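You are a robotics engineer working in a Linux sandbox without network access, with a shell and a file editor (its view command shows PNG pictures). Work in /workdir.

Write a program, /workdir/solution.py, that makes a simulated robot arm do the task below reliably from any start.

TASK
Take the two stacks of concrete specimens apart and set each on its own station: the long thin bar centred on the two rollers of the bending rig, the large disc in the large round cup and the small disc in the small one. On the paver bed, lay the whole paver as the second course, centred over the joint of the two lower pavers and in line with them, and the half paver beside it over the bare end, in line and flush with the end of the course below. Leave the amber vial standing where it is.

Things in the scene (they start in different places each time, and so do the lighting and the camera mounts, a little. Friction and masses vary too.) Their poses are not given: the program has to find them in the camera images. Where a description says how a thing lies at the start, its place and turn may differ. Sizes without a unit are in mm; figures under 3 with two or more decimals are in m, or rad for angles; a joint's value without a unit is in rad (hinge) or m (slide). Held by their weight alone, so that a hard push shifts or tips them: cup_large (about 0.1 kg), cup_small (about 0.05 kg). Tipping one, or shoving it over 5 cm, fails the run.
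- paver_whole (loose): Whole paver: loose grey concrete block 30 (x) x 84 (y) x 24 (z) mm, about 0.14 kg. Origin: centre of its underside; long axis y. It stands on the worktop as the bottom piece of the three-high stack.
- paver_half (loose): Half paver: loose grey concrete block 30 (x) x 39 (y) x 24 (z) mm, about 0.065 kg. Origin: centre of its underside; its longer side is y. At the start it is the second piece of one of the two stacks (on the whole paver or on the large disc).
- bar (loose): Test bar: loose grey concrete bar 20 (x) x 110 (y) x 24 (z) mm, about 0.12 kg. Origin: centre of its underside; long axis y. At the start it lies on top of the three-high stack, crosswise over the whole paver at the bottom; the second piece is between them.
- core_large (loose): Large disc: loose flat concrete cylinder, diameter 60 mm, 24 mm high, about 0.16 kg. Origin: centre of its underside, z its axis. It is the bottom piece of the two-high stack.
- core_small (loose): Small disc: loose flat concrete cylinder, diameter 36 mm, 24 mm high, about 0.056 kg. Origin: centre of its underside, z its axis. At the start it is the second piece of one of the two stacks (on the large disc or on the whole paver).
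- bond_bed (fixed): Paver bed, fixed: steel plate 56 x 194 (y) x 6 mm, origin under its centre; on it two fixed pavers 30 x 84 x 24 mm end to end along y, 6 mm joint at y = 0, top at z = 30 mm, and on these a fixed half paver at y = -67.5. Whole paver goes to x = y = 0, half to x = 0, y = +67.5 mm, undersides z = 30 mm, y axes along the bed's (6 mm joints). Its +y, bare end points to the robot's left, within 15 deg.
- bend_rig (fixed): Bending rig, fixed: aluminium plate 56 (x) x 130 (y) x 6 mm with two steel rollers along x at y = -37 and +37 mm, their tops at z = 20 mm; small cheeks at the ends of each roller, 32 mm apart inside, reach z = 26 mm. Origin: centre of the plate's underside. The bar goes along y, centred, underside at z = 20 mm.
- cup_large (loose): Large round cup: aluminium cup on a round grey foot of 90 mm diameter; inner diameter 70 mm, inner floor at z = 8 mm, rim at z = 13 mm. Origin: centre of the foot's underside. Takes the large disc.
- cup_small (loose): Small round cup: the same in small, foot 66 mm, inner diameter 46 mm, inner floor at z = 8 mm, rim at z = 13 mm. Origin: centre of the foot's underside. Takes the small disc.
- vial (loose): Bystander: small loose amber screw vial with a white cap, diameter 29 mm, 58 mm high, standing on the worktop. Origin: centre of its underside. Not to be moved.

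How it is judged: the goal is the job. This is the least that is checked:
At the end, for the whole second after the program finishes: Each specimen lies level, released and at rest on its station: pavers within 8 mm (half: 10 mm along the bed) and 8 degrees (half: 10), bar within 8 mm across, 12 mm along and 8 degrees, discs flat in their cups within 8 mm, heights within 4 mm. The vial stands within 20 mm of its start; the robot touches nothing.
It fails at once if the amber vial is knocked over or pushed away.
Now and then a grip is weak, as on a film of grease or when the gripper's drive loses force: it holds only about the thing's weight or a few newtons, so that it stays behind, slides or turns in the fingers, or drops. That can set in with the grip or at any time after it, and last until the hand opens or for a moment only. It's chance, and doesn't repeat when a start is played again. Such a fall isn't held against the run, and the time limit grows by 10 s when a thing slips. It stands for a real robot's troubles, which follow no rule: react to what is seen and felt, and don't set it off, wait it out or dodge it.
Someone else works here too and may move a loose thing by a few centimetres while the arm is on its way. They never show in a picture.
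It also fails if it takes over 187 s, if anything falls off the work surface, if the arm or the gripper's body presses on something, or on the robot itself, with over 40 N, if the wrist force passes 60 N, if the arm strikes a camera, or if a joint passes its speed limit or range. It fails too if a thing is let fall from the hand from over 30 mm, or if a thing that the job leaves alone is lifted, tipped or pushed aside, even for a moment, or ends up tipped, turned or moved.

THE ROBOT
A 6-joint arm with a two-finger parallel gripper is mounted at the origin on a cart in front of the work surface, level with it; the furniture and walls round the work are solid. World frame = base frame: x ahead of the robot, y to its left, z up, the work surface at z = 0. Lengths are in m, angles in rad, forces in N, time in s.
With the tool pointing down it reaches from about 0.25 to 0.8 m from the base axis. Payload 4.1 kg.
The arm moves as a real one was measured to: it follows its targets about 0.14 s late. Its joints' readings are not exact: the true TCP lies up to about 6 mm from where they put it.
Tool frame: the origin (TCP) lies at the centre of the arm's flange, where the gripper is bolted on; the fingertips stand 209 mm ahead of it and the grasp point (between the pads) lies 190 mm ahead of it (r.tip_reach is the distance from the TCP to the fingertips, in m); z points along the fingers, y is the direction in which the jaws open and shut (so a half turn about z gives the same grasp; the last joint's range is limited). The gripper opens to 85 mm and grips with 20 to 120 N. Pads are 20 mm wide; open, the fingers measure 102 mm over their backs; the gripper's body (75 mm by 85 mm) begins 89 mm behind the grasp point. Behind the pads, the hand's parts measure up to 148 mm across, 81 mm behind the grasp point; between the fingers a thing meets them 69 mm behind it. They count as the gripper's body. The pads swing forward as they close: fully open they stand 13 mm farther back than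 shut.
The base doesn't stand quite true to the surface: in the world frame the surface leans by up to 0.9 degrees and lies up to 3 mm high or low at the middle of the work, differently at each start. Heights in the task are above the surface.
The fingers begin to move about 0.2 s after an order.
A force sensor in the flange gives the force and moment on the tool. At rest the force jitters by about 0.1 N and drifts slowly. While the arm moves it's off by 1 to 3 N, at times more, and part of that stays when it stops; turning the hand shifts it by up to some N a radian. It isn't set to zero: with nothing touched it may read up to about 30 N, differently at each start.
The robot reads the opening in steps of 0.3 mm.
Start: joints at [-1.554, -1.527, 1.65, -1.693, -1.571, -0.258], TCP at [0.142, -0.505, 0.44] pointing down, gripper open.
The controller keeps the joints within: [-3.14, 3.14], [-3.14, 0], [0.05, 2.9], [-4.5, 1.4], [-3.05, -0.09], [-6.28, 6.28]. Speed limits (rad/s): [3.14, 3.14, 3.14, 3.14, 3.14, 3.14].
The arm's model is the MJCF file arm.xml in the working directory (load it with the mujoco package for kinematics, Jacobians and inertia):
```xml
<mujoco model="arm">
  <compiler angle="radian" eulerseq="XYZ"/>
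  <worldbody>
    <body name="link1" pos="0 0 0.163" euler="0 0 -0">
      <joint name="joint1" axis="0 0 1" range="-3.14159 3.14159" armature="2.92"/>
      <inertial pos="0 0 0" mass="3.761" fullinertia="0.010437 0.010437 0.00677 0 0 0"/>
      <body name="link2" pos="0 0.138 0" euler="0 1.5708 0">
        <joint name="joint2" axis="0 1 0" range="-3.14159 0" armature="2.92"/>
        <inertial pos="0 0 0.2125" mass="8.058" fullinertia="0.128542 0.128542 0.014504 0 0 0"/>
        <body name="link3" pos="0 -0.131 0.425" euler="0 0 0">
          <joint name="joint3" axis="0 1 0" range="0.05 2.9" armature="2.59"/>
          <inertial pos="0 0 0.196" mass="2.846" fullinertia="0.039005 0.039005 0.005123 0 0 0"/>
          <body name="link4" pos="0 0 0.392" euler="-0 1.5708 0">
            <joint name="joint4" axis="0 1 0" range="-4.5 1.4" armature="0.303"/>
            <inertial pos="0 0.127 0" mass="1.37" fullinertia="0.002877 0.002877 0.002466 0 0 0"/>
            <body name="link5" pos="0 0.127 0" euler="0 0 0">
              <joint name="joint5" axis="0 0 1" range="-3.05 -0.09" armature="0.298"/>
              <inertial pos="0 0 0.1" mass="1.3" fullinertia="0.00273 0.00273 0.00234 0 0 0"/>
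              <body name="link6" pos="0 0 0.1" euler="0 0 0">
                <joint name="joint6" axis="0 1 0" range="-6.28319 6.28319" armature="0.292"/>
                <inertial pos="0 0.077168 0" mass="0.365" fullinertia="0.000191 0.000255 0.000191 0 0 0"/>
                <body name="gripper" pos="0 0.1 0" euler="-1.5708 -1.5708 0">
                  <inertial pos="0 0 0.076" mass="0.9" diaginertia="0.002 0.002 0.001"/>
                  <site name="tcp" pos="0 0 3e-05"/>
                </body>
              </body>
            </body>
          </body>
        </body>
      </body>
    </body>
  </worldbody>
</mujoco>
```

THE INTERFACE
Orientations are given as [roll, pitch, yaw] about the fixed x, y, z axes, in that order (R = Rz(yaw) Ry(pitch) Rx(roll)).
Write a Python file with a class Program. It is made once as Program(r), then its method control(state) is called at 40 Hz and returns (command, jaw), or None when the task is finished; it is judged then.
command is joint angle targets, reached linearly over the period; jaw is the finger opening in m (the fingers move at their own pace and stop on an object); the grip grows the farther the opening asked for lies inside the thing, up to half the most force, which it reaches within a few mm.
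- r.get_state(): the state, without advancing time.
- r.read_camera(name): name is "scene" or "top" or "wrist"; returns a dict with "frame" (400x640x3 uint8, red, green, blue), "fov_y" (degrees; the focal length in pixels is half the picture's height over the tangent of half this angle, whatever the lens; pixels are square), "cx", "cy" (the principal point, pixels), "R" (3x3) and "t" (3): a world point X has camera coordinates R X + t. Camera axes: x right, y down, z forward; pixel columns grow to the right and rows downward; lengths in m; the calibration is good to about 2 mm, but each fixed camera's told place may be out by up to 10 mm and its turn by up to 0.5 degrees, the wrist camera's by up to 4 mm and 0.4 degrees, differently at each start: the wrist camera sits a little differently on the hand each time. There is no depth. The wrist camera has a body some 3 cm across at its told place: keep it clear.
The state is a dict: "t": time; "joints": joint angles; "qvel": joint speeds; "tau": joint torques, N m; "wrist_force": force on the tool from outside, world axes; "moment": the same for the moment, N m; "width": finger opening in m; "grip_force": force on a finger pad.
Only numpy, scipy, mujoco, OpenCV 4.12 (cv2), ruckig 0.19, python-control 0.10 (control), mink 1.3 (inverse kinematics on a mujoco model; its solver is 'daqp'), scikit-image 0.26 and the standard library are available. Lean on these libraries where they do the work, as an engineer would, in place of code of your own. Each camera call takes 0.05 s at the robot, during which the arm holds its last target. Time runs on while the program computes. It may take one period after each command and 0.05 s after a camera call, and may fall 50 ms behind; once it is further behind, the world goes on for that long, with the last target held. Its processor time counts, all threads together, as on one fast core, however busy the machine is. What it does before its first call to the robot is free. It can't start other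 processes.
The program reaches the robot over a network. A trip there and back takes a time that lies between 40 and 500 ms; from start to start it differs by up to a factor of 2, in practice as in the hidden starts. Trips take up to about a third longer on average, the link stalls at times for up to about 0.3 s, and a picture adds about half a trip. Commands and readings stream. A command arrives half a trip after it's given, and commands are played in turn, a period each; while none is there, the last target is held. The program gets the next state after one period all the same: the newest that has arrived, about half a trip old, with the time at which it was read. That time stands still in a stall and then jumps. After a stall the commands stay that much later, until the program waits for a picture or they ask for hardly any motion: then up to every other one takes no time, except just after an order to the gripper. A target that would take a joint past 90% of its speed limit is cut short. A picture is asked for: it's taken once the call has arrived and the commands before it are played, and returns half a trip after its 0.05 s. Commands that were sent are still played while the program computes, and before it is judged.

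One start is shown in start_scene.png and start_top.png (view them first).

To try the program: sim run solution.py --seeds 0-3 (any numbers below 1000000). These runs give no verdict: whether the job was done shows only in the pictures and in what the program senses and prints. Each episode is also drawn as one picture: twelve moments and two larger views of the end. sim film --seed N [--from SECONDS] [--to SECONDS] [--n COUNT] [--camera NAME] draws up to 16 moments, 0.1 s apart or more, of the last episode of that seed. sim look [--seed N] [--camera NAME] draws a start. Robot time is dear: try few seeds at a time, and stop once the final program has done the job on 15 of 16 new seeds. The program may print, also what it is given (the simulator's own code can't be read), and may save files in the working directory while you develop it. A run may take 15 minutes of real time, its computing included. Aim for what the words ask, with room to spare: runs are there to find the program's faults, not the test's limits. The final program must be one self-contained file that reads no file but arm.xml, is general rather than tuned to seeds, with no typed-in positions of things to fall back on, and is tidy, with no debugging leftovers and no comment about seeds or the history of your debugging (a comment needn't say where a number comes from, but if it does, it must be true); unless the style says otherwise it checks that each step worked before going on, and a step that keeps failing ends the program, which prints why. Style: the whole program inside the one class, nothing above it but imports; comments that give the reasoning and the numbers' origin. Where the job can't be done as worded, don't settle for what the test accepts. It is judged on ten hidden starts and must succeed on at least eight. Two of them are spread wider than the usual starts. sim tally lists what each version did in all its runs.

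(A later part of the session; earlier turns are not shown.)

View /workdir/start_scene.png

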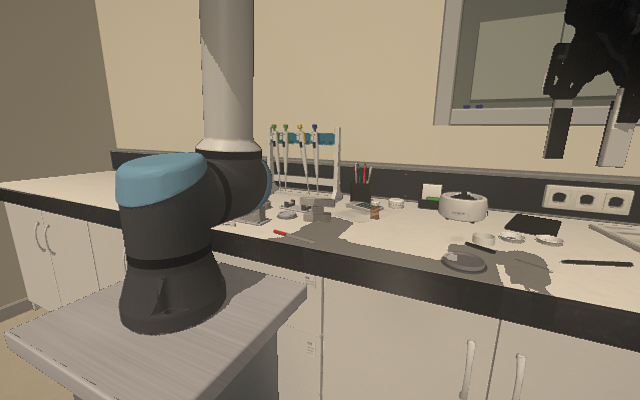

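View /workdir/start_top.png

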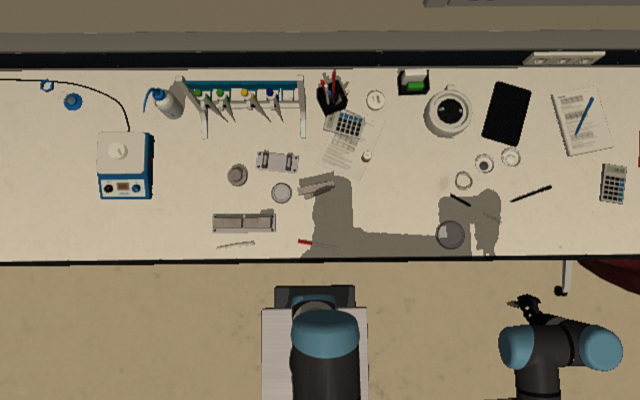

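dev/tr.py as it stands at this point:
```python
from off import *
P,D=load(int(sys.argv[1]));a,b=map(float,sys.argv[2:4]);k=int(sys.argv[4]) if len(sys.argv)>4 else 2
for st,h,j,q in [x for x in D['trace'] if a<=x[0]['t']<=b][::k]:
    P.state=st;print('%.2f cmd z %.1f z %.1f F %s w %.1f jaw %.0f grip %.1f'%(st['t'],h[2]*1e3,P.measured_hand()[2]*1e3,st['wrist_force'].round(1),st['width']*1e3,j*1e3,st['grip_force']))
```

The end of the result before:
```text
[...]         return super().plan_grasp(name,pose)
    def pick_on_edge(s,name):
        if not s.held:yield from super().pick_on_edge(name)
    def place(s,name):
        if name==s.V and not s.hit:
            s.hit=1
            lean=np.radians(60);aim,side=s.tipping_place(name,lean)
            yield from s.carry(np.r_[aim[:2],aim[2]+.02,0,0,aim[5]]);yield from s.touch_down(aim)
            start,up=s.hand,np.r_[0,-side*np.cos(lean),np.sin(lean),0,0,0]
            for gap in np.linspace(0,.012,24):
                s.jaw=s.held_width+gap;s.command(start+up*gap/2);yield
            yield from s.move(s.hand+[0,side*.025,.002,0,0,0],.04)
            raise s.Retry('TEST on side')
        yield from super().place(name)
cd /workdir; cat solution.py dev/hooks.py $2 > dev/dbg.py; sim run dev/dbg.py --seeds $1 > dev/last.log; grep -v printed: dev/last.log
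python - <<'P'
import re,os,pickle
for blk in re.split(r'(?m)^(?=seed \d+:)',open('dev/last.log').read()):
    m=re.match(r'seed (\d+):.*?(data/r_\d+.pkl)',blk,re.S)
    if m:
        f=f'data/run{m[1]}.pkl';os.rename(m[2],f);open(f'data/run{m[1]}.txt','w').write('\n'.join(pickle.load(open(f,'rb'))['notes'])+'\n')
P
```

```bash
cd /workdir; cat data/run10.txt; cat dev/hooks.py; sed -n 1000,1100p solution.py | tail -75; sim film --seed 10 --from 62.6 --to 64.1 --n 16 --camera wrist
```

```text
survey 3.4s floor [ 0.0049 -0.0019  0.004 ] mount [-3.2 -3.2  0.8] bond_bed [604. 131.   5.] 0.79 cup_large [ 442. -270.    4.] 0.85 cup_small [ 488. -150.    4.] 0.85 bend_rig [429. 224.   6.] 0.74 core_large [455.  81.   6.] 0.87 bar [533. -54.  50.] 0.76 paver_whole [531. -56.   4.] 0.73 core_small [454.  80.  30.] 0.81 paver_half [531. -56.  28.] 0.00 vial [666. 263.   6.] 0.61
  14.9   track bar [5] sc 0.69 d [ 3.6 -3.5 -3.6] yaw 9.0
  16.4   track bar [5, 6] sc 0.86 d [-2.3  0.2  5.9] yaw 9.3
  19.4   feel False from 5.0 end 0.0 above limit
  30.3   feel True from 12.0 end 5.5 above limit
  31.7 s  bar: TEST on side
  42.7   feel False from 9.6 end 0.0 above limit
  44.3 s  bar: it slipped out of the fingers
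  55.1   feel False from 9.6 end 0.0 above limit
  62.6   feel True from 12.0 end 6.4 above limit
  63.9 s  bar: it stood on edge and has been tipped over
  74.9   feel False from 9.6 end 0.0 above limit
  82.5   feel True from 12.0 end 6.5 above limit
  83.9 s  bar: it stood on edge and has been tipped over
  93.1   feel False from 5.0 end 0.0 above limit
 101.1   feel True from 12.0 end 6.5 above limit
 102.5 s  bar: it stood on edge and has been tipped over
 103.2 s  giving up: five attempts at bar went wrong

import pickle,time,copy,os
Base=Program
class Program(Base):
    def __init__(s,r):
        s.pics=[];s.trace=[];s.calls=[];s.notes=[]
        super().__init__(r)
    def picture(s):
        p=yield from super().picture()
        p.t=s.state['t'];p.things=copy.deepcopy(s.things);p.held=copy.deepcopy(s.held);p.floor=s.floor.copy();s.pics.append(p);return p
    def view_of(s,p):
        v=super().view_of(p);v.i=[q is p for q in s.pics].index(True);return v
    def track(s,name,views,expected=False):
        b=s.things[name].p.copy();f=super().track(name,views,expected)
        s.notes.append('%6.1f   track %s %s sc %.2f d %s yaw %.1f'%(s.state['t'],name,[v.i for v in views],f.score,np.round((f.p-b)*1000,1),np.degrees(s.yaw_of(f))));return f
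    def report(s,t):
        s.notes.append(f"{s.state['t']:6.1f} s  {t}")
        if 'lies' not in t or len(s.done)<5:super().report(t)
    def find_all(s,v):
        t=time.process_time();m=super().find_all(v)
        s.notes.append('survey %.1fs floor %s mount %s '%(time.process_time()-t,s.floor.round(4),(s.mount_error*1000).round(1))+' '.join('%s %s %.2f'%(n,(p.p*1000).round(),p.score) for n,p in s.things.items()));return m
    def feel_down(s,z,*a):
        z0=s.hand[2];n=len(s.trace);r=yield from super().feel_down(z,*a)
        s.notes.append('%6.1f   feel %s from %.1f end %.1f above limit'%(s.state['t'],r,(z0-z)*1000,(s.hand[2]-z)*1000));return r
    def control(s,st):
        try:o=super().control(st)
        except Exception:
            import traceback;print(traceback.format_exc());o=None
        s.trace.append((st,s.hand.copy(),s.jaw,s.joints.copy()))
        if o is None:
            n='data/r_%d.pkl'%int(s.pics[0].frame.sum());print(n)
            pickle.dump(dict(pics=s.pics,trace=s.trace,notes=s.notes,things=s.things),open(n,'wb'))
        return o
                for part in ([(gap, -0.001), (gap + 0.010, -0.001), (gap + 0.016, 0.06), (gap, 0.06)],
                             [(gap, 0.036), (gap + 0.020, 0.036), (0.078, 0.085), (gap, 0.085)]):
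                    hull = np.array([(side * x, y, tip + z) for x, z in part for y in (-0.013, 0.013)])
                    uv = (hull - self.mount_p) @ (K @ self.mount_R).T
                    cv2.fillConvexPoly(free, cv2.convexHull(np.int32(uv[:, :2] / uv[:, 2:])), 0)
        return SimpleNamespace(frame=frame, log=log, gradient=gradient, free=free, K=K, R=R, centre=centre)

    @staticmethod
    def project(view, points):
        uvw = (points - view.centre) @ (view.K @ view.R).T
        return uvw[:, :2] / uvw[:, 2:]

    def stage(self, things):
        """Put the given things in the ray scene, and all others far below the worktop."""
        data = self.scene_data
        data.mocap_pos[:] = [0, 0, -9]
        for name, pose in things.items():
            data.mocap_pos[self.body[name]] = pose.p
            mujoco.mju_mat2Quat(data.mocap_quat[self.body[name]], pose.R.ravel())
        mujoco.mj_kinematics(self.scene, data)
        mujoco.mj_comPos(self.scene, data)

    def expected_edges(self, name, pose, view):
        """The thing's edge samples that should show in a view, and how.

        A ray is cast on each side of every sample. That tells whether it is hidden, and which side
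        is the brighter: upright faces get about half the light of level ones. Returns the points
        (thing's frame), picture normals pointing to the bright side, and weights.
        """
        local, along = self.edges[name]
        points = local @ pose.R.T + pose.p
        uv = self.project(view, points)
        u, v = np.clip(np.rint(uv), 0, [639, 399]).astype(int).T
        keep = view.free[v, u] > 0
        local, along, points, uv = local[keep], along[keep], points[keep], uv[keep]
        count = len(local)
        if count == 0:
            return local, uv, np.zeros(0)
        step = self.project(view, points + 0.001 * along @ pose.R.T) - uv
        length = np.linalg.norm(step, axis=1) + 1e-9
        normal = np.c_[-step[:, 1], step[:, 0]] / length[:, None]
        pixels = np.vstack([uv + 0.8 * normal, uv - 0.8 * normal])
        rays = np.c_[pixels, np.ones(2 * count)] @ np.linalg.inv(view.K @ view.R).T
        rays /= np.linalg.norm(rays, axis=1)[:, None]
        geom, depth, face = np.zeros(2 * count, np.int32), np.zeros(2 * count), np.zeros(6 * count)
        mujoco.mj_multiRay(self.scene, self.scene_data, view.centre, rays.ravel(), None, True, -1,
                           geom, depth, face, 2 * count, 2.0)
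        light = np.where(geom < 0, 1, 0.5 + 0.5 * np.abs(face[2::3]))
        contrast = np.subtract(*np.log(self.shade[geom] * light).reshape(2, -1))
        distance = np.linalg.norm(points - view.centre, axis=1)
        shows = np.where(geom < 0, 9, depth).reshape(2, -1).max(0) > distance - 0.002
        # Samples crowd together on an edge seen end-on; they count by their spacing in the picture.
        spacing = length * distance / (0.001 * view.K[0, 0])
        weight = np.minimum(np.abs(contrast) / 0.4, 1) * np.minimum(spacing, 1) * shows
        keep = weight > 0.2
        return local[keep], (normal * np.sign(contrast)[:, None])[keep], weight[keep]

    @staticmethod
    def edge_response(view, uv, normal):
        """Brightness slope along the normals at uv (N x M x 2), and its agreement with them (-1..1)."""
        sample = cv2.remap(view.gradient, uv.astype(np.float32), None, cv2.INTER_CUBIC,
                           borderMode=cv2.BORDER_REPLICATE)
        slope = np.einsum("nmk,nk->nm", sample[..., :2], normal)
        # 2 % a pixel is several times the picture noise, and well below a real edge.
        cosine = slope / np.linalg.norm(sample * [1, 1, 0.02], axis=2)
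        return slope, cosine * np.abs(cosine)

    def fit(self, name, start, views, others, slack, reach=(4, 3, 2, 2)):
        """Pull a thing's model onto the edges in the views (robust Gauss-Newton).

        slack: how far the pose may be from the start, as standard deviations of shift and turn in the
        thing's own axes. reach: pixels searched for an edge, round by round. The result's score is
        the share of the expected edges that are there.
        """
        pose, moved = self.pose(start.p, R=start.R), np.zeros(6)
picture: /workdir/pics/part_6_10.png
```

View /workdir/pics/part_6_10.png

```bash
cd /workdir; python dev/tr.py 10 58 64.5 6; python dev/tr.py 10 42 45 4
```

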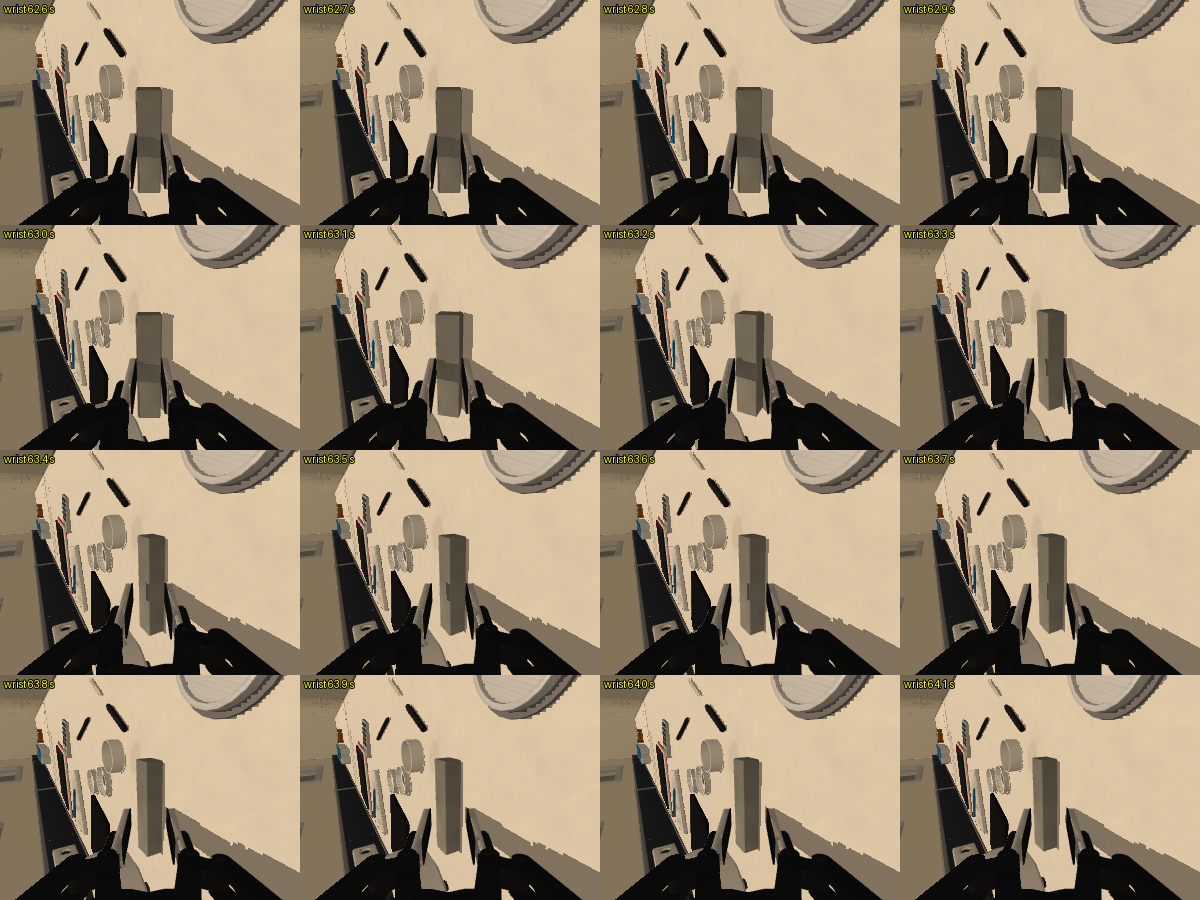

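```text
58.00 cmd z 41.8 z 41.6 F [4.7 9.1 3.3] w 22.2 jaw 22 grip 25.8
58.15 cmd z 41.8 z 41.5 F [4.5 9.  3.5] w 22.2 jaw 22 grip 25.8
58.30 cmd z 41.8 z 41.4 F [5.  9.1 3. ] w 22.2 jaw 22 grip 25.8
58.44 cmd z 41.8 z 41.4 F [4.7 7.6 3.2] w 22.2 jaw 22 grip 25.8
58.60 cmd z 41.8 z 41.4 F [4.6 8.5 1.8] w 22.2 jaw 22 grip 25.8
58.75 cmd z 41.8 z 41.3 F [5.3 8.2 2.4] w 22.2 jaw 22 grip 25.8
58.85 cmd z 41.8 z 41.3 F [4.3 7.5 2. ] w 22.2 jaw 22 grip 25.8
59.05 cmd z 41.8 z 41.3 F [4.  8.  2.9] w 22.2 jaw 22 grip 25.8
59.20 cmd z 41.8 z 41.4 F [4.7 7.1 1.6] w 22.2 jaw 22 grip 25.8
59.35 cmd z 41.8 z 41.4 F [4.6 7.3 3.3] w 22.2 jaw 22 grip 25.8
59.50 cmd z 41.8 z 41.5 F [4.9 7.4 2.5] w 22.2 jaw 22 grip 25.8
59.65 cmd z 40.5 z 41.5 F [5.3 7.1 2.5] w 22.2 jaw 23 grip 25.8
59.79 cmd z 30.0 z 41.2 F [4.7 6.2 1.6] w 22.2 jaw 23 grip 25.8
59.95 cmd z 25.0 z 41.0 F [4.9 6.4 2.9] w 22.2 jaw 23 grip 25.8
60.10 cmd z 25.0 z 35.4 F [3.6 6.3 3.3] w 23.5 jaw 23 grip 7.6
60.25 cmd z 25.0 z 27.2 F [4.6 7.3 2.2] w 23.5 jaw 23 grip 7.6
60.39 cmd z 24.1 z 25.1 F [5.  6.8 2.7] w 23.5 jaw 23 grip 7.6
60.55 cmd z 23.8 z 24.8 F [4.8 7.4 2.8] w 23.5 jaw 23 grip 7.6
60.70 cmd z 23.4 z 24.4 F [4.7 7.4 2.9] w 23.5 jaw 23 grip 7.6
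60.85 cmd z 22.8 z 23.8 F [4.9 7.2 2.6] w 23.5 jaw 23 grip 7.6
61.00 cmd z 22.4 z 23.4 F [4.4 7.2 2.7] w 23.5 jaw 23 grip 7.6
61.15 cmd z 21.8 z 22.8 F [5.  7.3 2.5] w 23.5 jaw 23 grip 7.6
61.30 cmd z 21.4 z 22.4 F [5.1 7.1 2.7] w 23.5 jaw 23 grip 7.6
61.44 cmd z 20.9 z 21.9 F [5.1 6.9 2.7] w 23.5 jaw 23 grip 7.6
61.59 cmd z 20.5 z 21.5 F [4.9 6.7 2.7] w 23.5 jaw 23 grip 7.6
61.73 cmd z 20.1 z 21.1 F [4.7 6.3 2.6] w 23.5 jaw 23 grip 7.6
61.90 cmd z 19.5 z 20.5 F [4.9 6.4 2.6] w 23.5 jaw 23 grip 7.6
62.03 cmd z 19.1 z 20.1 F [4.7 6.5 2.8] w 23.5 jaw 23 grip 7.6
62.20 cmd z 18.6 z 19.6 F [4.4 6.8 3.9] w 23.5 jaw 23 grip 8.7
62.34 cmd z 18.5 z 19.5 F [3.1 9.3 6.6] w 23.5 jaw 23 grip 10.6
62.50 cmd z 19.4 z 19.3 F [ 1.7 11.6  9.6] w 23.5 jaw 23 grip 13.1
62.64 cmd z 20.1 z 19.3 F [ 0.8 12.4 11.2] w 23.5 jaw 26 grip 14.1
62.80 cmd z 21.5 z 19.4 F [2.3 9.9 7.9] w 23.5 jaw 29 grip 11.7
62.93 cmd z 22.8 z 19.6 F [4.1 7.9 4.1] w 23.5 jaw 32 grip 9.0
63.10 cmd z 24.2 z 20.6 F [4.6 6.5 2.1] w 25.6 jaw 35 grip 0.9
63.25 cmd z 24.7 z 22.1 F [4.7 7.1 3.1] w 28.6 jaw 36 grip 0.0
63.40 cmd z 25.2 z 23.4 F [4.9 7.4 3. ] w 31.7 jaw 36 grip 0.0
63.55 cmd z 25.7 z 24.5 F [5.1 7.6 3.5] w 34.8 jaw 36 grip 0.0
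63.70 cmd z 26.2 z 24.9 F [5.  7.3 3.6] w 36.1 jaw 36 grip 0.0
63.85 cmd z 26.6 z 25.4 F [5.  6.8 4. ] w 36.1 jaw 36 grip 0.0
64.00 cmd z 27.2 z 25.9 F [4.5 5.7 4.3] w 36.1 jaw 36 grip 0.0
64.15 cmd z 40.0 z 26.4 F [5.  6.4 4. ] w 36.1 jaw 36 grip 0.0
64.29 cmd z 62.3 z 26.8 F [4.2 6.5 3.6] w 36.1 jaw 36 grip 0.0
64.45 cmd z 84.2 z 33.7 F [4.5 7.8 2.9] w 36.1 jaw 36 grip 0.0
42.00 cmd z 14.1 z 15.1 F [4.5 9.1 4.8] w 39.9 jaw 40 grip 0.0
42.11 cmd z 13.8 z 14.8 F [4.6 8.7 4.5] w 39.9 jaw 40 grip 0.0
42.21 cmd z 13.5 z 14.5 F [4.6 8.9 4.6] w 39.9 jaw 40 grip 0.0
42.32 cmd z 13.2 z 14.2 F [5.  8.5 4.9] w 39.9 jaw 40 grip 0.0
42.42 cmd z 13.0 z 14.0 F [4.8 8.6 4.8] w 39.9 jaw 40 grip 0.0
42.52 cmd z 12.7 z 13.7 F [4.9 8.9 4.9] w 39.9 jaw 40 grip 0.0
42.61 cmd z 12.5 z 13.5 F [5.  9.  4.8] w 39.9 jaw 40 grip 0.0
42.72 cmd z 12.4 z 13.2 F [4.4 9.  5. ] w 39.9 jaw 40 grip 0.0
42.82 cmd z 12.4 z 12.9 F [4.7 8.6 4.9] w 39.9 jaw 36 grip 0.0
42.90 cmd z 12.4 z 12.7 F [4.6 8.7 5.1] w 39.9 jaw 32 grip 0.0
43.01 cmd z 12.4 z 12.5 F [4.5 8.6 5.2] w 39.9 jaw 28 grip 0.0
43.11 cmd z 12.4 z 12.4 F [4.4 8.9 5.2] w 39.9 jaw 24 grip 0.0
43.22 cmd z 12.4 z 12.4 F [4.6 8.9 5. ] w 37.5 jaw 22 grip 0.0
43.31 cmd z 12.4 z 12.4 F [4.7 8.8 5.3] w 34.4 jaw 22 grip 0.0
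43.42 cmd z 12.4 z 12.4 F [4.5 8.6 5.2] w 30.3 jaw 22 grip 0.0
43.51 cmd z 12.4 z 12.4 F [4.5 8.8 5.3] w 26.3 jaw 22 grip 0.0
43.61 cmd z 12.4 z 12.5 F [3.5 9.5 6.8] w 22.5 jaw 22 grip 17.7
43.72 cmd z 12.4 z 12.6 F [4.  9.  7.3] w 22.2 jaw 22 grip 26.2
43.82 cmd z 14.9 z 12.6 F [4.2 9.2 7.1] w 22.2 jaw 22 grip 26.2
43.92 cmd z 23.4 z 12.5 F [4.8 8.6 5.2] w 23.9 jaw 22 grip 3.2
44.02 cmd z 32.2 z 12.5 F [4.6 8.8 5.2] w 23.5 jaw 22 grip 5.6
44.12 cmd z 35.3 z 13.1 F [4.6 8.9 3.7] w 23.5 jaw 22 grip 5.7
44.22 cmd z 35.4 z 17.3 F [4.8 8.4 4. ] w 23.5 jaw 22 grip 5.7
44.32 cmd z 35.4 z 25.1 F [ 4.5 10.   3.7] w 21.8 jaw 22 grip 0.0
44.41 cmd z 38.0 z 31.5 F [4.9 8.9 4.4] w 21.5 jaw 22 grip 0.0
44.51 cmd z 48.8 z 34.5 F [4.3 8.7 4. ] w 21.5 jaw 22 grip 0.0
44.61 cmd z 63.6 z 35.2 F [4.3 9.1 4.2] w 21.5 jaw 22 grip 0.0
44.72 cmd z 78.5 z 36.2 F [4.4 8.8 3.4] w 21.5 jaw 22 grip 0.0
44.82 cmd z 90.1 z 41.7 F [5.7 9.2 3.3] w 21.5 jaw 22 grip 0.0
44.91 cmd z 93.3 z 52.1 F [4.9 9.1 4.2] w 21.5 jaw 22 grip 0.0
```

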